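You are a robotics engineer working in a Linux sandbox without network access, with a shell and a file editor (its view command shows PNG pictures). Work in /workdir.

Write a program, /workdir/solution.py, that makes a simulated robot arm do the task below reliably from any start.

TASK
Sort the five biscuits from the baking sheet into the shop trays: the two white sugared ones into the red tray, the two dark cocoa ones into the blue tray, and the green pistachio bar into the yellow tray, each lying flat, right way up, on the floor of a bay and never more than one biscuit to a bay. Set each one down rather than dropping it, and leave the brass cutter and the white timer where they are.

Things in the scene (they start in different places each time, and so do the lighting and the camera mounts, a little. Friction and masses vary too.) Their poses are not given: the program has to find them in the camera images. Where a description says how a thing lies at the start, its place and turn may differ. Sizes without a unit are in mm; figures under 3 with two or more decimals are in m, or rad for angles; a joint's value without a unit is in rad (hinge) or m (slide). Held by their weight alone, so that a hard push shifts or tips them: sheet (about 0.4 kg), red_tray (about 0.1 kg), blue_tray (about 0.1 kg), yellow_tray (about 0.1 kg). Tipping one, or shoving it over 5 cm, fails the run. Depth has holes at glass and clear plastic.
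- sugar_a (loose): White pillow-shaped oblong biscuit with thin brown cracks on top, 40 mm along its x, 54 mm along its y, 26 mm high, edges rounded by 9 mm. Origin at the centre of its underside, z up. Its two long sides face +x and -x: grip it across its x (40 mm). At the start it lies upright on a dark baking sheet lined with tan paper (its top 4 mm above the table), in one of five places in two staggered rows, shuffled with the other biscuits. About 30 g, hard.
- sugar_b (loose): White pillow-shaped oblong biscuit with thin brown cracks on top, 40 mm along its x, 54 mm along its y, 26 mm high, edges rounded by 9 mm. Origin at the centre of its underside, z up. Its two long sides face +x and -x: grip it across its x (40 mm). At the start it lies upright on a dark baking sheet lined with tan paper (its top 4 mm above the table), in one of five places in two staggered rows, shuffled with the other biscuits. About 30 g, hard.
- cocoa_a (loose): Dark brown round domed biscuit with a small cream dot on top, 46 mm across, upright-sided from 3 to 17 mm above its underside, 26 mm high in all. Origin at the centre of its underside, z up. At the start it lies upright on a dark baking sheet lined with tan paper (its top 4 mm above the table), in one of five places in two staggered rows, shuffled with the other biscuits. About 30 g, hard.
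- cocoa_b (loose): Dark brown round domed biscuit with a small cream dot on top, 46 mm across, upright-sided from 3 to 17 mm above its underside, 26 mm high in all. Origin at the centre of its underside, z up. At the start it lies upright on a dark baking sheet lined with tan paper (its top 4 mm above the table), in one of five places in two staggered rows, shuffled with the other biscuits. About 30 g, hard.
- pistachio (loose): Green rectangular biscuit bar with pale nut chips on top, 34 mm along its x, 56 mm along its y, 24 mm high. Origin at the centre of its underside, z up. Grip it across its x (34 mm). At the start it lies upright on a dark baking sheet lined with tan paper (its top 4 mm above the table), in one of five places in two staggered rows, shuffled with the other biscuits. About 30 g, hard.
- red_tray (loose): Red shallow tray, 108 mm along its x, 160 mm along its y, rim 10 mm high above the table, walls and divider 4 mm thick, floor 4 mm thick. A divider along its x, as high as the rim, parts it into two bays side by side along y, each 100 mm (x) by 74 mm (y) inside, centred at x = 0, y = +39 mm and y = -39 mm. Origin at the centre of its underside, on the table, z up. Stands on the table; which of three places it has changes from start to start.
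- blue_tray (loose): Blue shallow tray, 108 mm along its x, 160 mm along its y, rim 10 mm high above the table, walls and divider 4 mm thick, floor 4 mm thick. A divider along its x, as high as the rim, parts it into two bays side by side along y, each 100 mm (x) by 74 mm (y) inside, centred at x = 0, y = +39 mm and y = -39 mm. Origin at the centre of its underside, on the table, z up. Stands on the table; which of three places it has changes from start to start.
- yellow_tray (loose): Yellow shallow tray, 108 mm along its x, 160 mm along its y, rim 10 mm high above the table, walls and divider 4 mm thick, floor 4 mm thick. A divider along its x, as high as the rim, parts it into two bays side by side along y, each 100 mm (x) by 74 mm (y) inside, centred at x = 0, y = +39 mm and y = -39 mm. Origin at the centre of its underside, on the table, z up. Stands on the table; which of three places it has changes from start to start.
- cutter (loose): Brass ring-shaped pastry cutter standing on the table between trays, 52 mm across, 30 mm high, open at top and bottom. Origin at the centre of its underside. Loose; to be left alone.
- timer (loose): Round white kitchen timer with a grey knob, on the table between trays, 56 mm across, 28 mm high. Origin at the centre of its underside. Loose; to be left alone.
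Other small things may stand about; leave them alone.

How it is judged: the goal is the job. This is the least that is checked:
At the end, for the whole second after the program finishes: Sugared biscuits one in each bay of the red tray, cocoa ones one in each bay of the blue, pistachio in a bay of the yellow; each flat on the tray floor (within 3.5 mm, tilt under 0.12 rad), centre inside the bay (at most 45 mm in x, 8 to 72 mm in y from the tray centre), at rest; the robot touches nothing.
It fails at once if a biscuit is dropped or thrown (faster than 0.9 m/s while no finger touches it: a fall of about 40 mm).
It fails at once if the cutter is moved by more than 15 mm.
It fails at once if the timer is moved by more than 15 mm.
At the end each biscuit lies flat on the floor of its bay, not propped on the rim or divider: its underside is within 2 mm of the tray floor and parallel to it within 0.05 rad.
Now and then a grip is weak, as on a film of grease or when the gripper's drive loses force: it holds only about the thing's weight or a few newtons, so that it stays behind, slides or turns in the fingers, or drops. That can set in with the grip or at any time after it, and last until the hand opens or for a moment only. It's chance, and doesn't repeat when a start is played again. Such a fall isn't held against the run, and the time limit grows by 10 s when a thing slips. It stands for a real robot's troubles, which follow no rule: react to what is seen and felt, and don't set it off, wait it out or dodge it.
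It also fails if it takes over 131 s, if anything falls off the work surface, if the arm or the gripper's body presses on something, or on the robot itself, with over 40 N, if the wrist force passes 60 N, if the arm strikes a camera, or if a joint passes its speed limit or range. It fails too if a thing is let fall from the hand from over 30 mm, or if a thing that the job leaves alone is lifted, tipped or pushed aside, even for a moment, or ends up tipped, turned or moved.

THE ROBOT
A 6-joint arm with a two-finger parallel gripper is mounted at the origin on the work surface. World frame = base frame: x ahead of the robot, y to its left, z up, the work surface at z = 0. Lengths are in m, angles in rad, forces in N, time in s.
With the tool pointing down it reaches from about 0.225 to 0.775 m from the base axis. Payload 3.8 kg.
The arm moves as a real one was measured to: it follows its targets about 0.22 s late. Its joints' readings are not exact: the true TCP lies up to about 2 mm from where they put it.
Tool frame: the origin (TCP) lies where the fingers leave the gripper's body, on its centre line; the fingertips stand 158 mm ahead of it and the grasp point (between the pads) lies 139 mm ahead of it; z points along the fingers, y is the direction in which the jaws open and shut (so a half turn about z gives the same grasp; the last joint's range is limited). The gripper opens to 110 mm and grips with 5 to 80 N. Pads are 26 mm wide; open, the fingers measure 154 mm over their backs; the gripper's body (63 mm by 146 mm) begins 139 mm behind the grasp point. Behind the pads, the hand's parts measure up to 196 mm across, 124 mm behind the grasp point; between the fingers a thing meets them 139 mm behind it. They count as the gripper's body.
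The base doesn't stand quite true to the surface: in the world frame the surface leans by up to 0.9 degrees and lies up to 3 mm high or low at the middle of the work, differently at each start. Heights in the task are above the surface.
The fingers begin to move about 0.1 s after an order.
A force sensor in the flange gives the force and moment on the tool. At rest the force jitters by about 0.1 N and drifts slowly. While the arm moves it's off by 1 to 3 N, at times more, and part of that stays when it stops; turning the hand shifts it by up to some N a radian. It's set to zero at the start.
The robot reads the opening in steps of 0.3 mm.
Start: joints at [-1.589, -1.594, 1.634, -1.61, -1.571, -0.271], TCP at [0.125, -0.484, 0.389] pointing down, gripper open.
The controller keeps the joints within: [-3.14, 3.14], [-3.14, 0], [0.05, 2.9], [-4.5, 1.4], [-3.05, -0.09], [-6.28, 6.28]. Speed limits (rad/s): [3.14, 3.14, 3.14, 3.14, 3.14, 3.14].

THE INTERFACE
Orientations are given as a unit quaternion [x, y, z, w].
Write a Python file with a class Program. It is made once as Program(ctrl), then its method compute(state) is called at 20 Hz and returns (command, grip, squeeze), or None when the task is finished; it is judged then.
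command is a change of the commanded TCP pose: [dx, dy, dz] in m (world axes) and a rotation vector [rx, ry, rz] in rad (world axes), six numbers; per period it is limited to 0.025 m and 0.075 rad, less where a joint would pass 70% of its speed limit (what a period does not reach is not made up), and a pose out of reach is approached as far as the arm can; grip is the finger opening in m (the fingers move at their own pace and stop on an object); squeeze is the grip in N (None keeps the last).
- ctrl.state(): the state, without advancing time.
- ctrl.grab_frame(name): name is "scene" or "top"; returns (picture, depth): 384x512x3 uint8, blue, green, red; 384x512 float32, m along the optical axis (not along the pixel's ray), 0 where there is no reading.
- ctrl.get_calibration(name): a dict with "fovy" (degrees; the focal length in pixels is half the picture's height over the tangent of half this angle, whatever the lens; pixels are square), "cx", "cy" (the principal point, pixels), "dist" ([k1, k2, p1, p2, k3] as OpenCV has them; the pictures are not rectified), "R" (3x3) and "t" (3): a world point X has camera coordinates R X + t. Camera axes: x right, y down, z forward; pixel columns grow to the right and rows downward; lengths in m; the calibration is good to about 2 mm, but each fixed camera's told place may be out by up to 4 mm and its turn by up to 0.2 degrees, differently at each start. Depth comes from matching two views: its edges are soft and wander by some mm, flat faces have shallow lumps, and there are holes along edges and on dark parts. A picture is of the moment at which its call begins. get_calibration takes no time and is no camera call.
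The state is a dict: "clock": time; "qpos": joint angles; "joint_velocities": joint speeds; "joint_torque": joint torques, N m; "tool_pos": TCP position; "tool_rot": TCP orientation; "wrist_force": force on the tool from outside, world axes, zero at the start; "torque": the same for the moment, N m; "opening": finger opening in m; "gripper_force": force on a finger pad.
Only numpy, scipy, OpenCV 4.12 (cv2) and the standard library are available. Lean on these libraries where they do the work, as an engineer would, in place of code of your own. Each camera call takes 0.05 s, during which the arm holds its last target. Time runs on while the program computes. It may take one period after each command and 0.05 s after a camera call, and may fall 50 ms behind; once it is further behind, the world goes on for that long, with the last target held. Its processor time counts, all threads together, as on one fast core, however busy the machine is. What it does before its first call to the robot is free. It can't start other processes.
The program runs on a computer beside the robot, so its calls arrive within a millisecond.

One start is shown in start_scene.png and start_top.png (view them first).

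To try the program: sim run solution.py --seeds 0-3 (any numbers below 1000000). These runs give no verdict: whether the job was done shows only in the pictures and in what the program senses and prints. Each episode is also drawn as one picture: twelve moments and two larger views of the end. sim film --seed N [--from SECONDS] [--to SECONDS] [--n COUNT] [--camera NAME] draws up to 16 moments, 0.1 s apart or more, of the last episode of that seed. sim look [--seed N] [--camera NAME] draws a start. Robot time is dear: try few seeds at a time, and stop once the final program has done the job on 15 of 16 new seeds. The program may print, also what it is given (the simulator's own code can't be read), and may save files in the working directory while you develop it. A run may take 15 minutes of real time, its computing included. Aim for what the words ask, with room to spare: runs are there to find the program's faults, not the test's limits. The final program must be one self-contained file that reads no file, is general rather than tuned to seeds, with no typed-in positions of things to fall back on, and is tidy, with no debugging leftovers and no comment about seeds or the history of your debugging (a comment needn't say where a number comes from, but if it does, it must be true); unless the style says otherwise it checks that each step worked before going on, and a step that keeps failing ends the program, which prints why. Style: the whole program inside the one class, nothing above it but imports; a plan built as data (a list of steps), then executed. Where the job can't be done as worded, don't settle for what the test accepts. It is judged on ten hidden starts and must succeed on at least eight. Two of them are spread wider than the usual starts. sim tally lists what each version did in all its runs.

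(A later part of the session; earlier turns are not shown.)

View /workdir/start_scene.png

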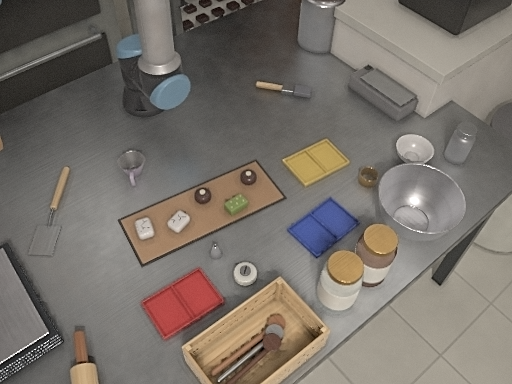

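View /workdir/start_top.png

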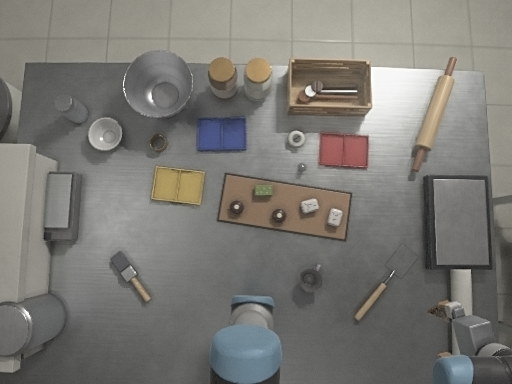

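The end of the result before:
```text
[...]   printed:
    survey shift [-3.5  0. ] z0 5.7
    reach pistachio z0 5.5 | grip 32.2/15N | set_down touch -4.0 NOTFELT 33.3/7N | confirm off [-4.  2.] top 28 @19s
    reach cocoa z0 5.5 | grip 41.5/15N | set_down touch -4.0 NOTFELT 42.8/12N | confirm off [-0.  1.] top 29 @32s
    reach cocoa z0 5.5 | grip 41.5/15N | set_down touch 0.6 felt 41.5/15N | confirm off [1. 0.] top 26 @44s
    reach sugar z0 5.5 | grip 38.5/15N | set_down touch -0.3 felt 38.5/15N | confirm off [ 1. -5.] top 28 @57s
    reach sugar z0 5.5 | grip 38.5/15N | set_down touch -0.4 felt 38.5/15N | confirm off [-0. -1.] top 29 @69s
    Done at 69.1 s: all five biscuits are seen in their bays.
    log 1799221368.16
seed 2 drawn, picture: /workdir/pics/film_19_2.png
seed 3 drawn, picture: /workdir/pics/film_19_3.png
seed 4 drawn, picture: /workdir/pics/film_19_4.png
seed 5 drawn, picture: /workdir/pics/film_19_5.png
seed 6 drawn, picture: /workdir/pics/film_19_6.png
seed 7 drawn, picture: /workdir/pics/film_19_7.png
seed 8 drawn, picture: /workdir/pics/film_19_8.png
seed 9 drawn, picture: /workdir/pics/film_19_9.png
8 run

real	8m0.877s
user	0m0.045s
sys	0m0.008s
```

```bash
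cd /workdir; cat > tr.py <<'E'
import pickle,sys,numpy as np
d=pickle.load(open(f'logs/{sys.argv[1]}.pkl','rb'));a,b=map(float,sys.argv[2:4]);n=int(sys.argv[4]) if len(sys.argv)>4 else 1
for l in [l for l in d['log'] if a<l['clock']<b][::n]: print(round(l['clock'],2),l['step'],(l['cmd'][:3]*1e3).round(1),l['cmd'][3:].round(2),(l['tool_pos']*1e3-[0,0,158]).round(1),l['wrist_force'].round(1),round(l['opening']*1e3,1),round(l['gripper_force'],1),l['joint_velocities'].round(1))
E
echo S4; python3 tr.py 1799221091.10 16 19 3; echo S5; python3 tr.py 1799221090.89 7.5 9.3; python3 tr.py 1799221090.89 15.5 17.3 2;echo S6; python3 tr.py 1799221260.98 55 60 3; echo S9;python3 tr.py 1799221368.16 8 17 5;python3 tr.py 1799221368.16 23 30 4; sim tally
```

```text
S4
16.04 look [ 271.2 -141.   169.6] [1.57 0.  ] [ 314.5 -176.9  158.1] [ 5.2 -2.3 -0.9] 44.2 0.0 [-0.2 -0.8  0.3  0.5  0.  -0.1]
16.19 look [ 270. -140.  170.] [1.57 0.  ] [ 287.7 -155.   165.9] [ 4.8 -1.  -0. ] 44.2 0.0 [-0.1 -0.5  0.2  0.3  0.  -0.1]
16.68 reach [ 279.9 -127.8  165.8] [1.53 0.  ] [ 270.4 -140.1  169.9] [ 6.9 -2.3  0.2] 44.2 0.0 [ 0. -0.  0.  0. -0.  0.]
16.82 reach [305.4 -96.3 154.9] [1.42 0.  ] [ 274.3 -135.2  168.3] [ 4.8 -2.9  1.2] 69.6 0.0 [ 0.3  0.1  0.  -0.1 -0.   0.6]
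16.98 reach [340.3 -53.2 140.1] [1.27 0.  ] [ 289.9 -117.   161.9] [ 5.1 -3.7  0.6] 71.8 0.0 [ 0.8  0.2  0.  -0.3  0.   1.4]
17.12 reach [378.4  -6.3 123.9] [1.11 0.  ] [317.2 -85.7 150.9] [ 3.8 -3.6  0.3] 72.1 0.0 [ 1.1  0.5 -0.  -0.4 -0.   1.9]
17.27 reach [413.3  36.8 109. ] [0.96 0.  ] [351.1 -45.9 137.3] [ 5.  -3.7  0.4] 72.1 0.0 [ 1.1  0.6 -0.1 -0.5  0.   2.1]
17.43 reach [438.8  68.3  98.1] [0.85 0.  ] [386.4  -2.9 122.8] [ 4.5 -2.3 -0.4] 72.1 0.0 [ 0.9  0.7 -0.2 -0.5  0.   1.9]
17.57 reach [448.7  80.5  93.9] [0.81 0.  ] [416.9  36.1 109.5] [ 5.1 -0.7  0.3] 72.1 0.0 [ 0.7  0.6 -0.3 -0.3  0.   1.4]
17.73 reach [448.7  80.5  92.8] [0.81 0.  ] [436.4  62.7 100.2] [ 4.7 -0.2 -0.6] 72.1 0.0 [ 0.3  0.3 -0.1 -0.2 -0.   0.7]
17.88 reach [448.7  80.5  79.7] [0.81 0.  ] [444.   73.8  95.8] [ 2.3 -1.5  0.1] 72.1 0.0 [ 0.1  0.1 -0.  -0.1 -0.   0.2]
18.02 reach [448.7  80.5  59.6] [0.81 0.  ] [446.4  77.1  88.6] [ 2.8 -2.   1.4] 72.1 0.0 [ 0.   0.1  0.1 -0.2 -0.   0.1]
18.18 reach [448.7  80.5  43. ] [0.81 0.  ] [447.1  78.   73.9] [ 3.1 -2.5  0.7] 72.1 0.0 [ 0.   0.1  0.2 -0.3 -0.   0. ]
18.32 reach [448.7  80.5  38.9] [0.81 0.  ] [447.3  78.2  56.7] [ 2.9 -2.  -0.5] 72.1 0.0 [ 0.   0.1  0.2 -0.3 -0.   0. ]
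18.48 reach [448.7  80.5  38.9] [0.81 0.  ] [447.1  78.3  45.2] [ 2.3 -0.9 -0. ] 72.1 0.0 [ 0.   0.1  0.1 -0.1 -0.   0. ]
18.62 reach [448.7  80.5  38.9] [0.81 0.  ] [447.1  78.3  41.2] [ 2.6 -1.8 -0. ] 72.1 0.0 [-0.  0.  0. -0. -0.  0.]
18.77 reach [448.7  80.5  38.9] [0.81 0.  ] [447.1  78.4  40.1] [ 2.4 -1.8  0.3] 72.1 0.0 [ 0.  0.  0. -0.  0. -0.]
18.93 reach [448.7  80.5  38.9] [0.81 0.  ] [447.1  78.4  39.8] [ 2.3 -1.6  0.6] 72.1 0.0 [ 0.  0.  0. -0. -0. -0.]
S5
7.54 reach [574.2 204.7  15.8] [1.45 0.  ] [574.2 204.7   9.9] [-3.  -4.1 -0.1] 72.1 0.0 [ 0.  -0.  -0.   0.1 -0.   0. ]
7.59 reach [574.2 204.7  15.8] [1.45 0.  ] [574.2 204.7  11.4] [-2.7 -4.5 -0.4] 72.1 0.0 [-0.  -0.  -0.   0.1  0.   0. ]
7.64 reach [574.2 204.7  15.8] [1.45 0.  ] [574.2 204.7  12.7] [-2.5 -4.  -0.4] 72.1 0.0 [ 0.  -0.  -0.   0.1  0.   0. ]
7.69 reach [574.2 204.7  15.8] [1.45 0.  ] [574.3 204.7  13.7] [-3.1 -4.4 -0.3] 72.1 0.0 [ 0. -0. -0.  0. -0.  0.]
7.74 reach [574.2 204.7  15.8] [1.45 0.  ] [574.3 204.7  14.4] [-3.  -4.1 -0.4] 72.1 0.0 [-0. -0. -0.  0. -0. -0.]
7.79 grip [574.2 204.7  15.8] [1.45 0.  ] [574.2 204.7  14.9] [-3.1 -4.2  0.1] 72.1 0.0 [ 0. -0. -0.  0.  0.  0.]
7.84 grip [574.2 204.7  15.8] [1.45 0.  ] [574.2 204.7  15.2] [-2.9 -4.4 -0.6] 72.1 0.0 [ 0. -0. -0.  0. -0.  0.]
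7.89 grip [574.2 204.7  15.8] [1.45 0.  ] [574.2 204.7  15.4] [-3.  -4.2 -0.5] 72.1 0.0 [ 0. -0. -0.  0. -0. -0.]
7.94 grip [574.2 204.7  15.8] [1.45 0.  ] [574.2 204.7  15.6] [-2.8 -4.2 -0.4] 62.9 0.0 [-0. -0. -0.  0. -0.  0.]
7.99 grip [574.2 204.7  15.8] [1.45 0.  ] [574.2 204.7  15.6] [-2.7 -2.8 -0.5] 46.1 0.1 [ 0. -0. -0.  0. -0.  0.]
8.04 grip [574.2 204.7  15.8] [1.45 0.  ] [574.2 204.7  15.7] [-2.8 -4.  -0.6] 42.8 15.0 [-0. -0. -0.  0. -0.  0.]
8.09 grip [574.2 204.7  15.8] [1.45 0.  ] [574.2 204.7  15.7] [-2.6 -4.1 -0.7] 42.8 15.0 [-0. -0. -0. -0. -0.  0.]
8.14 grip [574.2 204.7  15.8] [1.45 0.  ] [574.2 204.7  15.7] [-2.8 -4.1 -1. ] 42.8 15.0 [ 0. -0. -0.  0.  0.  0.]
8.19 carry [574.2 204.7  16.5] [1.45 0.  ] [574.2 204.7  15.8] [-2.8 -4.2 -0.8] 42.8 15.0 [ 0. -0. -0.  0. -0.  0.]
8.24 carry [574.2 204.7  18.3] [1.45 0.  ] [574.2 204.7  15.8] [-3.  -4.1 -0.8] 42.8 15.0 [-0. -0.  0. -0. -0.  0.]
8.29 carry [574.2 204.7  21.3] [1.45 0.  ] [574.2 204.7  15.8] [-2.8 -4.  -0.9] 42.8 15.0 [ 0. -0. -0.  0. -0.  0.]
8.34 carry [574.2 204.7  25.1] [1.45 0.  ] [574.2 204.6  16. ] [-2.9 -3.9 -0.9] 42.8 15.0 [ 0. -0. -0.  0.  0. -0.]
8.39 carry [574.2 204.7  29.6] [1.45 0.  ] [574.2 204.7  16.7] [-2.4 -4.2 -1.3] 42.8 15.0 [ 0. -0. -0.  0.  0.  0.]
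8.44 carry [574.2 204.7  34.7] [1.45 0.  ] [574.2 204.6  17.9] [-2.6 -3.9 -1.2] 42.0 11.1 [-0.  -0.  -0.   0.1  0.   0. ]
8.49 carry [574.2 204.7  40.2] [1.45 0.  ] [574.2 204.6  19.9] [-2.3 -3.7 -1.4] 43.9 3.2 [-0.  -0.1 -0.1  0.1 -0.  -0. ]
8.54 carry [574.2 204.7  45.9] [1.45 0.  ] [574.2 204.7  22.6] [-2.5 -3.3 -0.9] 43.9 2.6 [-0.  -0.1 -0.1  0.1  0.   0. ]
8.59 carry [574.2 204.7  51.7] [1.45 0.  ] [574.2 204.7  26. ] [-2.3 -2.8 -0.6] 40.1 0.2 [-0.  -0.1 -0.1  0.2 -0.   0. ]
8.64 carry [574.2 204.7  57.5] [1.45 0.  ] [574.4 204.7  30.3] [-2.  -3.6  1.3] 27.1 1.0 [ 0.  -0.1 -0.1  0.2  0.  -0. ]
8.69 carry [574.2 204.7  57.5] [1.45 0.  ] [574.3 204.7  34.8] [-2.1 -4.8 -1.2] 9.5 0.0 [-0.  -0.1 -0.1  0.2  0.  -0. ]
8.74 carry [574.2 204.7  57.5] [1.45 0.  ] [574.3 204.7  39.6] [-2.  -4.2 -0.6] 3.3 0.0 [ 0.  -0.1 -0.1  0.2 -0.   0. ]
8.79 carry [574.2 204.7  57.5] [1.45 0.  ] [574.4 204.7  44.6] [-2.1 -4.   0.7] 1.1 0.0 [-0.  -0.1 -0.1  0.2 -0.   0. ]
8.84 carry [574.2 204.7  57.5] [1.45 0.  ] [574.4 204.7  48.6] [-2.3 -4.   0.7] 0.5 0.0 [-0.  -0.1 -0.1  0.2  0.   0. ]
8.89 carry [574.2 204.7  57.5] [1.45 0.  ] [574.4 204.7  51.6] [-2.4 -4.3  0.5] 0.5 0.0 [-0.  -0.1 -0.1  0.1  0.   0. ]
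8.94 carry [574.2 204.7  57.5] [1.45 0.  ] [574.4 204.7  53.6] [-2.7 -4.   0.3] 0.5 0.0 [-0.  -0.  -0.   0.1 -0.  -0. ]
8.99 carry [574.2 204.7  57.5] [1.45 0.  ] [574.3 204.7  54.9] [-2.8 -4.4  0.1] 0.5 0.0 [-0.  -0.  -0.   0.1  0.   0. ]
9.04 withdraw [574.2 204.7  57.5] [1.45 0.  ] [574.3 204.7  55.8] [-2.9 -3.8 -0.1] 0.5 0.0 [-0. -0. -0.  0.  0.  0.]
9.09 withdraw [574.2 204.7  57.5] [1.45 0.  ] [574.3 204.7  56.4] [-2.8 -3.8 -0. ] 0.5 0.0 [ 0. -0. -0.  0.  0. -0.]
9.14 withdraw [574.2 204.7  57.5] [1.45 0.  ] [574.3 204.7  56.8] [-2.5 -3.9  0.1] 0.5 0.0 [-0. -0. -0.  0. -0.  0.]
9.19 withdraw [574.2 204.7  57.5] [1.45 0.  ] [574.2 204.7  57. ] [-2.3 -3.8  0.2] 7.3 0.0 [ 0. -0. -0.  0.  0.  0.]
9.24 withdraw [574.2 204.7  57.5] [1.45 0.  ] [574.2 204.7  57.2] [-2.4 -3.8  0.4] 10.6 0.0 [ 0. -0. -0.  0. -0.  0.]
9.29 withdraw [574.2 204.7  57.5] [1.45 0.  ] [574.2 204.7  57.3] [-2.3 -3.9  0.1] 11.9 0.0 [-0. -0. -0.  0. -0. -0.]
15.55 reach [573.5 201.8  15.8] [0.67 0.  ] [573.5 201.7  17.9] [-1.3 -1.1 -0. ] 72.1 0.0 [ 0.  0.  0. -0.  0.  0.]
15.65 reach [573.5 201.8  15.8] [0.67 0.  ] [573.5 201.8  16.7] [-1.1 -1.3  0.1] 72.1 0.0 [ 0.  0.  0. -0. -0. -0.]
15.75 reach [573.5 201.8  15.8] [0.67 0.  ] [573.5 201.7  16.2] [-1.5 -1.2  0.2] 72.1 0.0 [-0.  0.  0. -0.  0. -0.]
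15.85 grip [573.5 201.8  15.8] [0.67 0.  ] [573.5 201.7  15.9] [-1.2 -1.2  0.3] 72.1 0.0 [ 0.  0.  0. -0.  0.  0.]
15.95 grip [573.5 201.8  15.8] [0.67 0.  ] [573.5 201.8  15.8] [-1.5 -1.   0.2] 62.9 0.0 [-0. -0.  0. -0.  0. -0.]
16.05 grip [573.5 201.8  15.8] [0.67 0.  ] [573.5 201.7  15.8] [-1.5 -1.1  0.4] 41.5 15.0 [-0.  0.  0.  0. -0. -0.]
16.15 grip [573.5 201.8  15.8] [0.67 0.  ] [573.5 201.7  15.8] [-1.7 -1.3  0.7] 41.5 15.0 [-0. -0.  0. -0. -0. -0.]
16.25 carry [573.5 201.8  18.3] [0.67 0.  ] [573.5 201.8  15.8] [-1.7 -1.3  0.4] 43.6 3.6 [ 0.  0. -0. -0. -0. -0.]
16.35 carry [573.5 201.8  25. ] [0.67 0.  ] [573.5 201.7  16. ] [-1.5 -1.4 -0.1] 44.2 2.3 [ 0. -0. -0.  0. -0. -0.]
16.45 carry [573.5 201.8  34.6] [0.67 0.  ] [573.5 201.7  17.9] [-0.7 -1.2 -0.5] 43.9 2.2 [ 0.  -0.  -0.   0.1  0.   0. ]
16.55 carry [573.5 201.8  45.9] [0.67 0.  ] [573.5 201.7  22.6] [-1.1 -1.3 -1.4] 42.8 2.2 [ 0.  -0.1 -0.1  0.1  0.   0. ]
16.65 carry [573.5 201.8  57.4] [0.67 0.  ] [573.7 201.7  30.2] [-1.4 -0.5  1.9] 26.6 0.9 [ 0.  -0.1 -0.1  0.2  0.   0. ]
16.75 carry [573.5 201.8  57.4] [0.67 0.  ] [573.7 201.8  39.6] [-1.9 -1.7  0.4] 3.3 0.0 [-0.  -0.1 -0.1  0.2  0.  -0. ]
16.85 carry [573.5 201.8  57.4] [0.67 0.  ] [573.8 201.8  48.6] [-1.5 -1.1  0.4] 0.5 0.0 [ 0.  -0.1 -0.1  0.2  0.   0. ]
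16.95 carry [573.5 201.8  57.4] [0.67 0.  ] [573.7 201.8  53.6] [-1.3 -1.2  0.2] 0.5 0.0 [-0.  -0.  -0.   0.1 -0.  -0. ]
17.05 withdraw [573.5 201.8  57.4] [0.67 0.  ] [573.6 201.8  55.8] [-1.4 -1.4 -0.3] 0.5 0.0 [ 0. -0. -0.  0. -0. -0.]
17.15 withdraw [573.5 201.8  57.4] [0.67 0.  ] [573.6 201.8  56.7] [-1.1 -1.6 -0. ] 0.5 0.0 [-0. -0. -0.  0.  0. -0.]
17.25 withdraw [573.5 201.8  57.4] [0.67 0.  ] [573.6 201.8  57.1] [-1.2 -1.  -0. ] 10.6 0.0 [-0. -0. -0.  0. -0.  0.]
S6
55.04 grip [505.1 120.4  16.6] [1.74 0.  ] [505.1 120.4  16.7] [-8.6 -3.3  0.8] 38.5 15.0 [ 0.  0.  0. -0.  0. -0.]
55.19 carry [505.1 120.4  26.9] [1.74 0.  ] [505.1 120.4  16.7] [-8.3 -3.4 -0.2] 38.5 15.0 [-0. -0. -0.  0. -0. -0.]
55.34 carry [505.1 120.4  41.3] [1.74 0.  ] [505.  120.4  20.7] [-8.8 -3.2 -0.8] 38.5 15.0 [-0.  -0.1 -0.1  0.2  0.   0. ]
55.49 carry [505.1 120.4  42.8] [1.74 0.  ] [505.2 120.4  31.6] [-8.5 -2.3 -1.3] 38.5 15.0 [-0.  -0.1 -0.1  0.2  0.  -0. ]
55.64 carry [509.1 118.2  42.7] [1.73 0.  ] [505.2 120.4  39.2] [-8.5 -2.6 -0.4] 38.5 15.0 [-0.  -0.  -0.   0.1  0.   0. ]
55.79 carry [526.8 106.7  42.5] [1.71 0.  ] [506.6 119.6  41.8] [-9.5 -2.1  0.3] 38.5 15.0 [-0.   0.  -0.1  0.   0.  -0. ]
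55.94 carry [552.6  85.6  42.2] [1.68 0.  ] [516.1 113.8  42.4] [-9.8 -1.2 -0.1] 38.5 15.0 [-0.1  0.2 -0.2  0.   0.  -0. ]
56.09 carry [582.8  59.4  41.8] [1.65 0.  ] [535.2  99.9  42.6] [-10.4  -1.9   0.1] 38.5 15.0 [-0.2  0.3 -0.4  0.1 -0.  -0. ]
56.24 carry [616.6  36.6  41.4] [1.61 0.  ] [561.2  78.7  42.4] [-8.1 -1.7 -0.1] 38.5 15.0 [-0.2  0.4 -0.5  0.1 -0.  -0. ]
56.39 carry [650.7  25.   41.1] [1.58 0.  ] [591.9  55.3  42.2] [-8.1 -1.9  0. ] 38.5 15.0 [-0.2  0.4 -0.6  0.2  0.   0. ]
56.54 carry [676.5  23.9  40.8] [1.56 0.  ] [625.   36.8  42. ] [-8.3 -2.8  0.7] 38.5 15.0 [-0.1  0.5 -0.7  0.2 -0.   0.1]
56.69 carry [686.3  24.9  40.7] [1.55 0.  ] [655.2  27.7  41.5] [-7.1 -2.2  0.8] 38.5 15.0 [-0.   0.4 -0.6  0.2  0.   0.1]
56.84 carry [686.3  24.9  40.7] [1.55 0.  ] [675.2  25.4  40.9] [-6.4 -1.9 -0.3] 38.5 15.0 [ 0.   0.2 -0.3  0.1  0.   0.1]
56.99 carry [686.3  24.9  40.7] [1.55 0.  ] [683.1  25.   40.7] [-7.3 -2.1 -0.6] 38.5 15.0 [ 0.   0.1 -0.1  0.   0.   0. ]
57.14 set_down [686.3  24.9  38.2] [1.55 0.  ] [685.4  25.   40.6] [-8.  -1.9 -0.4] 38.5 15.0 [ 0.  0. -0.  0.  0.  0.]
57.29 set_down [686.3  24.9  34.5] [1.55 0.  ] [686.1  24.9  39.7] [-8.2 -1.6 -0.4] 38.5 15.0 [-0.  0.  0. -0.  0.  0.]
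57.44 set_down [686.3  24.9  30.7] [1.55 0.  ] [686.2  24.9  37. ] [-8.4 -1.7 -0.7] 39.3 6.6 [ 0.  0.  0. -0. -0.  0.]
57.59 set_down [686.3  24.9  27. ] [1.55 0.  ] [686.3  24.9  33.5] [-8.1 -2.3 -0. ] 39.3 6.6 [ 0.   0.   0.  -0.1 -0.   0. ]
57.74 set_down [686.3  24.9  23.2] [1.55 0.  ] [686.3  24.9  29.8] [-7.9 -1.6  0. ] 39.3 6.6 [ 0.   0.   0.  -0.1  0.  -0. ]
57.89 set_down [686.3  24.9  19.5] [1.55 0.  ] [686.3  24.9  26.1] [-7.4 -2.2 -0.2] 39.3 6.6 [-0.   0.   0.  -0.1 -0.  -0. ]
58.04 set_down [686.3  24.9  17.2] [1.55 0.  ] [686.3  24.9  22.3] [-7.6 -2.2  0. ] 39.3 6.6 [ 0.   0.   0.  -0.1  0.   0. ]
58.19 set_down [686.3  24.9  16. ] [1.55 0.  ] [686.3  24.9  19.1] [-8.  -1.7  0.3] 39.3 6.6 [-0.  0.  0. -0.  0. -0.]
58.34 set_down [686.3  24.9  14.8] [1.55 0.  ] [686.3  24.9  17.2] [-7.8 -1.2 -0.2] 39.3 6.6 [-0.  0.  0. -0. -0. -0.]
58.49 set_down [686.3  24.9  13.6] [1.55 0.  ] [686.3  24.9  15.7] [-7.8 -1.3 -0.2] 39.3 6.6 [ 0.  0.  0. -0.  0.  0.]
58.64 set_down [686.3  24.9  12.4] [1.55 0.  ] [686.3  24.9  14.6] [-7.9 -1.1  1.1] 39.3 6.6 [ 0.  0.  0. -0.  0.  0.]
58.79 set_down [686.3  24.9  11.2] [1.55 0.  ] [686.3  24.9  13.4] [-8.1 -1.6  0.7] 39.3 6.6 [-0.  0.  0. -0. -0.  0.]
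58.94 set_down [686.3  24.9  10.6] [1.55 0.  ] [686.3  24.9  12.2] [-8.2 -1.6  0.6] 39.3 6.6 [ 0.  0.  0. -0.  0. -0.]
59.09 set_down [686.3  24.9  10.6] [1.55 0.  ] [686.3  24.9  11.2] [-7.6 -2.   0.8] 39.6 6.6 [-0.  0.  0. -0. -0.  0.]
59.24 set_down [686.3  24.9  10.6] [1.55 0.  ] [686.3  24.9  10.8] [-7.6 -2.   0.5] 39.6 6.6 [-0.  0.  0. -0.  0. -0.]
59.39 release [686.3  24.9  10.6] [1.55 0.  ] [686.3  24.9  10.7] [-7.4 -1.7  0.6] 39.6 6.6 [-0.  0.  0.  0. -0. -0.]
59.54 release [686.3  24.9  10.6] [1.55 0.  ] [686.3  24.9  10.6] [-7.6 -1.7 -0.2] 50.9 0.0 [-0. -0.  0.  0. -0.  0.]
59.69 release [686.3  24.9  10.6] [1.55 0.  ] [686.3  24.9  10.6] [-7.5 -1.7 -0. ] 51.5 0.0 [-0.  0.  0. -0. -0. -0.]
59.84 release [686.3  24.9  23. ] [1.55 0.  ] [686.3  24.9  10.7] [-7.4 -1.9 -0.4] 51.5 0.0 [ 0. -0. -0.  0. -0. -0.]
59.99 release [686.3  24.9  50.3] [1.55 0.  ] [686.2  24.9  15.4] [-7.4 -1.5 -1.4] 51.5 0.0 [-0.  -0.1 -0.1  0.2  0.  -0. ]
S9
8.03 carry [499.6  35.4  20. ] [0.08 0.  ] [499.6  35.4  13.1] [-0.4 -1.1 -1.1] 33.3 6.8 [ 0. -0. -0.  0. -0.  0.]
8.28 carry [499.6  35.4  46.1] [0.08 0.  ] [499.6  35.4  21.5] [-0.1 -1.3 -1.8] 33.3 6.7 [-0.  -0.1 -0.1  0.2  0.  -0. ]
8.53 carry [499.6  35.4  57.6] [0.08 0.  ] [499.8  35.4  43.7] [-1.1 -1.2 -0.4] 33.3 6.7 [-0.  -0.1 -0.1  0.2  0.   0. ]
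8.78 carry [496.5  32.7  57.7] [0.07 0.  ] [499.7  35.4  55.6] [-0.  -0.8 -0.7] 33.3 6.7 [-0. -0. -0.  0. -0. -0.]
9.03 carry [479.2  16.9  57.9] [0.02 0.  ] [495.5  31.7  57.4] [-0.4 -0.6 -1.8] 33.3 6.7 [-0.1 -0.1  0.1 -0.   0.   0. ]
9.28 carry [450.4 -12.   58.3] [-0.07  0.  ] [479.2  16.4  58. ] [ 0.2 -0.7 -1.5] 33.3 6.7 [-0.2 -0.2  0.2 -0.   0.   0. ]
9.53 carry [416.4 -53.6  58.9] [-0.2  0. ] [451.9 -11.9  58.6] [-0.4 -1.3 -0.7] 33.3 6.7 [-0.4 -0.3  0.3  0.   0.   0. ]
9.78 carry [ 385.8 -108.3   59.4] [-0.38  0.  ] [419.3 -53.1  59.2] [-1.  -2.4  0.4] 33.3 6.7 [-0.6 -0.3  0.2  0.  -0.   0. ]
10.03 carry [ 372.9 -173.9   54.9] [-0.61  0.  ] [ 390.3 -106.7   59.5] [-1.4 -2.3 -1. ] 33.3 6.7 [-0.6 -0.1  0.1  0.   0.   0.2]
10.28 carry [ 389.4 -238.6   42. ] [-0.84  0.  ] [ 378.  -169.7   54.7] [-3.3 -3.  -0.5] 33.3 6.7 [-0.5  0.3 -0.2 -0.2 -0.   0.4]
10.53 carry [ 427.5 -291.2   41.1] [-1.04  0.  ] [ 391.7 -232.8   45.2] [-4.6 -3.1 -0.8] 33.3 6.7 [-0.2  0.6 -0.5 -0.1 -0.   0.7]
10.78 carry [ 471.1 -329.3   40.8] [-1.19  0.  ] [ 426.2 -286.1   42.5] [-5.5 -4.5 -1.6] 33.3 6.7 [-0.   0.5 -0.6  0.1  0.   0.7]
11.03 carry [ 509.5 -355.4   40.5] [-1.3  0. ] [ 467.9 -325.7   41.6] [-5.4 -3.3 -1.5] 33.3 6.7 [ 0.1  0.5 -0.6  0.1 -0.   0.6]
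11.28 carry [ 536.1 -371.    40.2] [-1.37  0.  ] [ 505.8 -352.8   40.9] [-4.7 -3.4 -0.8] 33.3 6.7 [ 0.1  0.3 -0.5  0.1  0.   0.4]
11.53 carry [ 545.9 -376.4   40.2] [-1.39  0.  ] [ 532.7 -369.1   40.4] [-5.2 -3.7 -0.7] 33.3 6.7 [ 0.   0.2 -0.3  0.1  0.   0.2]
11.78 carry [ 545.9 -376.4   40.2] [-1.39  0.  ] [ 543.9 -375.3   40.1] [-6.4 -3.2 -1. ] 33.3 6.7 [ 0.   0.  -0.1  0.  -0.   0.1]
12.03 set_down [ 545.9 -376.4   33.9] [-1.39  0.  ] [ 545.7 -376.3   39.2] [-6.3 -3.6 -0.7] 33.3 6.7 [ 0.  0.  0. -0.  0.  0.]
12.28 set_down [ 545.9 -376.4   27.7] [-1.39  0.  ] [ 545.9 -376.4   34.1] [-5.5 -3.  -0.5] 33.3 6.7 [-0.   0.   0.  -0.1  0.   0. ]
12.53 set_down [ 545.9 -376.4   21.4] [-1.39  0.  ] [ 545.9 -376.4   28. ] [-6.  -3.7 -0.5] 33.3 6.7 [-0.   0.   0.  -0.1  0.   0. ]
12.78 set_down [ 545.9 -376.4   16.8] [-1.39  0.  ] [ 545.9 -376.4   21.8] [-6.2 -3.5 -0.9] 33.3 6.7 [-0.   0.   0.  -0.1 -0.   0. ]
13.03 set_down [ 545.9 -376.4   14.8] [-1.39  0.  ] [ 545.9 -376.4   17.3] [-5.9 -3.3 -0.6] 33.3 6.7 [-0.  0.  0. -0. -0. -0.]
13.28 set_down [ 545.9 -376.4   12.8] [-1.39  0.  ] [ 545.9 -376.4   15. ] [-5.9 -3.5  0.5] 33.3 6.7 [-0.  0.  0. -0. -0.  0.]
13.53 set_down [ 545.9 -376.4   10.8] [-1.39  0.  ] [ 546.  -376.4   13. ] [-6.3 -3.1  0.4] 33.3 6.7 [-0.  0.  0. -0.  0.  0.]
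13.78 set_down [ 545.9 -376.4   10.2] [-1.39  0.  ] [ 546.  -376.4   11.1] [-5.9 -3.3  0.1] 33.3 6.7 [ 0.  0.  0. -0.  0. -0.]
14.03 release [ 545.9 -376.4   10.2] [-1.39  0.  ] [ 545.9 -376.4   10.3] [-5.8 -3.3  0.1] 33.3 6.7 [-0.  0.  0. -0. -0.  0.]
14.28 release [ 545.9 -376.4   10.2] [-1.39  0.  ] [ 545.9 -376.4   10.2] [-5.9 -3.3 -0.6] 44.7 0.0 [0. 0. 0. 0. 0. 0.]
14.53 release [ 545.9 -376.4   16.1] [-1.39  0.  ] [ 545.9 -376.4   10.2] [-5.8 -3.5 -0.6] 45.3 0.0 [ 0. -0.  0. -0.  0. -0.]
14.78 release [ 545.9 -376.4   60. ] [-1.39  0.  ] [ 545.9 -376.4   19.4] [-5.9 -2.8 -1.8] 45.3 0.0 [-0.  -0.1 -0.1  0.2  0.  -0. ]
15.03 release [ 545.9 -376.4   90. ] [-1.39  0.  ] [ 546.2 -376.7   57.1] [-5.1 -2.3 -0.8] 45.3 0.0 [-0.  -0.1 -0.2  0.4 -0.  -0. ]
15.28 look [ 542.9 -373.8   90.9] [-1.36  0.  ] [ 545.9 -376.4   84.7] [-5.4 -3.2 -0.8] 45.3 0.0 [-0.  -0.  -0.1  0.1  0.  -0. ]
15.53 look [ 534.4 -366.5   93.4] [-1.26  0.  ] [ 542.6 -373.6   90.3] [-5.7 -3.5 -0.7] 45.3 0.0 [-0.  -0.1  0.1 -0.   0.  -0.2]
15.78 look [ 521.1 -355.1   97.2] [-1.12  0.  ] [ 534.4 -366.6   93.3] [-5.9 -3.5 -0.2] 45.3 0.0 [-0.  -0.1  0.2 -0.  -0.  -0.5]
16.03 look [ 503.8 -340.3  102.2] [-0.94  0.  ] [ 521.5 -355.6   97.1] [-5.2 -4.4 -0.6] 45.3 0.0 [-0.  -0.2  0.2 -0.   0.  -0.7]
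16.28 look [ 483.3 -322.7  108.2] [-0.72  0.  ] [ 504.6 -341.1  102.1] [-3.6 -3.4 -0.4] 45.3 0.0 [-0.  -0.2  0.3 -0.  -0.  -0.8]
16.53 look [ 460.4 -303.1  114.8] [-0.47  0.  ] [ 484.5 -323.8  108.1] [-2.7 -3.4 -0.8] 45.3 0.0 [-0.  -0.3  0.3 -0.  -0.  -0.9]
16.78 look [ 435.9 -282.1  121.9] [-0.21  0.  ] [ 461.8 -304.4  114.7] [-3.  -3.7 -0. ] 45.3 0.0 [-0.  -0.3  0.3  0.  -0.  -1. ]
23.04 reach [556.1 176.8  11.9] [0.65 0.  ] [556.1 176.8  13.6] [-0.7  1.6 -0.1] 72.1 0.0 [-0.  0.  0. -0.  0. -0.]
23.24 grip [556.1 176.8  11.9] [0.65 0.  ] [556.1 176.8  12.2] [-0.2  1.7 -0. ] 72.1 0.0 [ 0.  0.  0. -0.  0. -0.]
23.44 grip [556.1 176.8  11.9] [0.65 0.  ] [556.1 176.8  12. ] [-0.3  1.9 -0.1] 46.1 0.0 [ 0.  0. -0. -0.  0. -0.]
23.64 carry [556.1 176.8  12.6] [0.65 0.  ] [556.1 176.8  11.9] [-0.1  1.7  0.3] 41.5 15.0 [ 0. -0. -0. -0.  0.  0.]
23.84 carry [556.1 176.8  25.7] [0.65 0.  ] [556.1 176.8  12.8] [ 0.   1.6 -1.3] 41.7 13.9 [ 0. -0. -0.  0.  0.  0.]
24.04 carry [556.1 176.8  47.8] [0.65 0.  ] [556.1 176.8  22.1] [-0.3  2.  -1.6] 42.0 11.8 [-0.  -0.1 -0.1  0.2 -0.   0. ]
24.24 carry [556.1 176.8  68.7] [0.65 0.  ] [556.3 176.8  40.9] [-0.5  1.5 -1.7] 42.0 11.8 [-0.  -0.1 -0.1  0.3  0.   0. ]
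24.44 carry [556.1 176.8  77.9] [0.65 0.  ] [556.3 176.9  61.4] [ 0.6  1.8 -0.8] 42.0 11.8 [-0.  -0.1 -0.1  0.2  0.   0. ]
24.64 carry [559.5 176.7  77.9] [0.65 0.  ] [556.2 176.9  73.9] [-0.   1.1 -0.3] 42.0 11.8 [ 0.  -0.  -0.   0.1  0.  -0. ]
24.84 carry [583.8 173.3  77.6] [0.73 0.  ] [559.2 176.7  77.2] [-0.8  1.8 -1.2] 42.0 11.8 [-0.   0.1 -0.1  0.   0.  -0.1]
25.04 carry [620.3 153.7  77.3] [0.88 0.  ] [577.3 174.   77.8] [-1.3  2.4 -1.1] 42.0 11.8 [-0.1  0.3 -0.4  0.1  0.  -0.5]
25.24 carry [646.8 110.   77.2] [1.08 0.  ] [608.8 159.2  77.7] [-0.3  3.1 -1.6] 42.0 11.8 [-0.2  0.3 -0.4  0.1 -0.  -1. ]
25.44 carry [662.5  58.1  70.2] [1.28 0.  ] [637.7 123.5  77.2] [-0.3  3.9  1.8] 42.0 11.8 [-0.3  0.2 -0.2  0.1 -0.  -1.3]
25.64 carry [680.6  12.5  60.3] [1.47 0.  ] [657.3  75.4  72.4] [-0.6  4.5  0.5] 42.0 11.8 [-0.4  0.2 -0.1 -0.  -0.  -1.3]
25.84 carry [705.6 -15.1  52.7] [1.62 0.  ] [675.5  29.   63.6] [-2.6  4.3 -2.2] 42.0 11.8 [-0.3  0.2 -0.3  0.   0.  -1.2]
26.04 carry [722.  -23.7  48.8] [1.69 0.  ] [697.8  -4.   55.7] [-2.4  4.7 -0.6] 42.0 11.8 [-0.1  0.3 -0.4  0.1 -0.  -0.8]
26.24 carry [722.8 -24.1  48.6] [1.69 0.  ] [715.7 -19.3  50.5] [-2.1  5.1 -1.2] 42.0 11.8 [-0.   0.1 -0.2  0.  -0.  -0.3]
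26.44 set_down [722.8 -24.1  47.4] [1.69 0.  ] [721.4 -23.2  48.9] [-2.2  5.2 -0.4] 42.0 11.8 [-0.   0.  -0.   0.   0.  -0.1]
26.64 set_down [722.8 -24.1  42.4] [1.69 0.  ] [722.6 -23.9  47.7] [-3.   5.5 -0.4] 42.0 11.8 [-0.  0.  0. -0. -0. -0.]
26.84 set_down [722.8 -24.1  37.4] [1.69 0.  ] [722.7 -24.1  43.8] [-2.9  5.4 -0.2] 42.0 11.8 [ 0.   0.   0.  -0.1 -0.  -0. ]
27.04 set_down [722.8 -24.1  32.4] [1.69 0.  ] [722.8 -24.1  39. ] [-2.8  5.1  0. ] 42.0 11.8 [ 0.   0.   0.  -0.1 -0.   0. ]
27.24 set_down [722.8 -24.1  27.4] [1.69 0.  ] [722.8 -24.1  34. ] [-3.   5.4 -0.2] 42.0 11.8 [ 0.   0.   0.  -0.1  0.   0. ]
27.44 set_down [722.8 -24.1  22.4] [1.69 0.  ] [722.8 -24.1  29. ] [-2.1  5.2 -0.7] 42.0 11.8 [ 0.   0.   0.  -0.1  0.   0. ]
27.64 set_down [722.8 -24.1  17.4] [1.69 0.  ] [722.8 -24.1  24. ] [-2.7  4.8 -0.2] 42.0 11.8 [-0.   0.   0.  -0.1 -0.  -0. ]
27.84 set_down [722.8 -24.1  13.5] [1.69 0.  ] [722.8 -24.1  19. ] [-2.6  5.1 -0.6] 42.0 11.8 [ 0.   0.   0.  -0.1 -0.  -0. ]
28.04 set_down [722.8 -24.1  11.9] [1.69 0.  ] [722.8 -24.1  14.8] [-3.3  4.8 -0.6] 42.0 11.8 [-0.  0.  0. -0. -0. -0.]
28.24 set_down [722.8 -24.1  10.3] [1.69 0.  ] [722.8 -24.1  12.6] [-3.1  4.8 -0.6] 42.0 11.8 [-0.  0.  0. -0.  0.  0.]
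28.44 set_down [722.8 -24.1   8.7] [1.69 0.  ] [722.8 -24.1  11. ] [-2.6  4.8  1.5] 42.3 11.8 [ 0.  0.  0. -0. -0.  0.]
28.64 set_down [722.8 -24.1   7.1] [1.69 0.  ] [722.8 -24.1   9.4] [-2.5  5.2  0.9] 42.5 11.8 [-0.  0.  0. -0. -0. -0.]
28.84 set_down [722.8 -24.1   6.9] [1.69 0.  ] [722.8 -24.1   7.9] [-2.8  4.6  0.9] 42.5 11.8 [ 0.  0.  0. -0.  0. -0.]
29.04 set_down [722.8 -24.1   6.9] [1.69 0.  ] [722.8 -24.1   7.2] [-2.8  5.1  0.4] 42.8 11.8 [ 0.  0.  0. -0.  0.  0.]
29.24 release [722.8 -24.1   6.9] [1.69 0.  ] [722.8 -24.1   7.1] [-2.7  5.1 -0.5] 49.6 0.0 [-0.  0.  0.  0.  0.  0.]
29.44 release [722.8 -24.1   6.9] [1.69 0.  ] [722.8 -24.1   7. ] [-2.6  5.2 -0.4] 54.7 0.0 [ 0. -0.  0. -0. -0. -0.]
29.64 release [722.8 -24.1  18.2] [1.69 0.  ] [722.8 -24.1   7. ] [-2.5  5.1 -0.6] 54.7 0.0 [ 0. -0. -0.  0. -0. -0.]
29.84 release [722.8 -24.1  53.3] [1.69 0.  ] [722.7 -24.1  15.2] [-3.3  4.8 -1.1] 54.7 0.0 [ 0.  -0.1 -0.1  0.2  0.   0. ]
version 1, cap.py: 8 runs, on seeds 0-7; peak wrist force 0 N, highest fall 0 mm, largest shift of a thing to be left alone 0 mm
version 2, probe.py: 1 runs, on seeds 0; peak wrist force 40 N, highest fall 0 mm, largest shift of a thing to be left alone 0 mm
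version 3, dev.py: 2 runs, on seeds 0-1; peak wrist force 9 N, highest fall 0 mm, largest shift of a thing to be left alone 0 mm
version 4, dev.py: 8 runs, on seeds 2-9; peak wrist force 10 N, highest fall 0 mm, largest shift of a thing to be left alone 0 mm
The program as it stands hasn't run.
```

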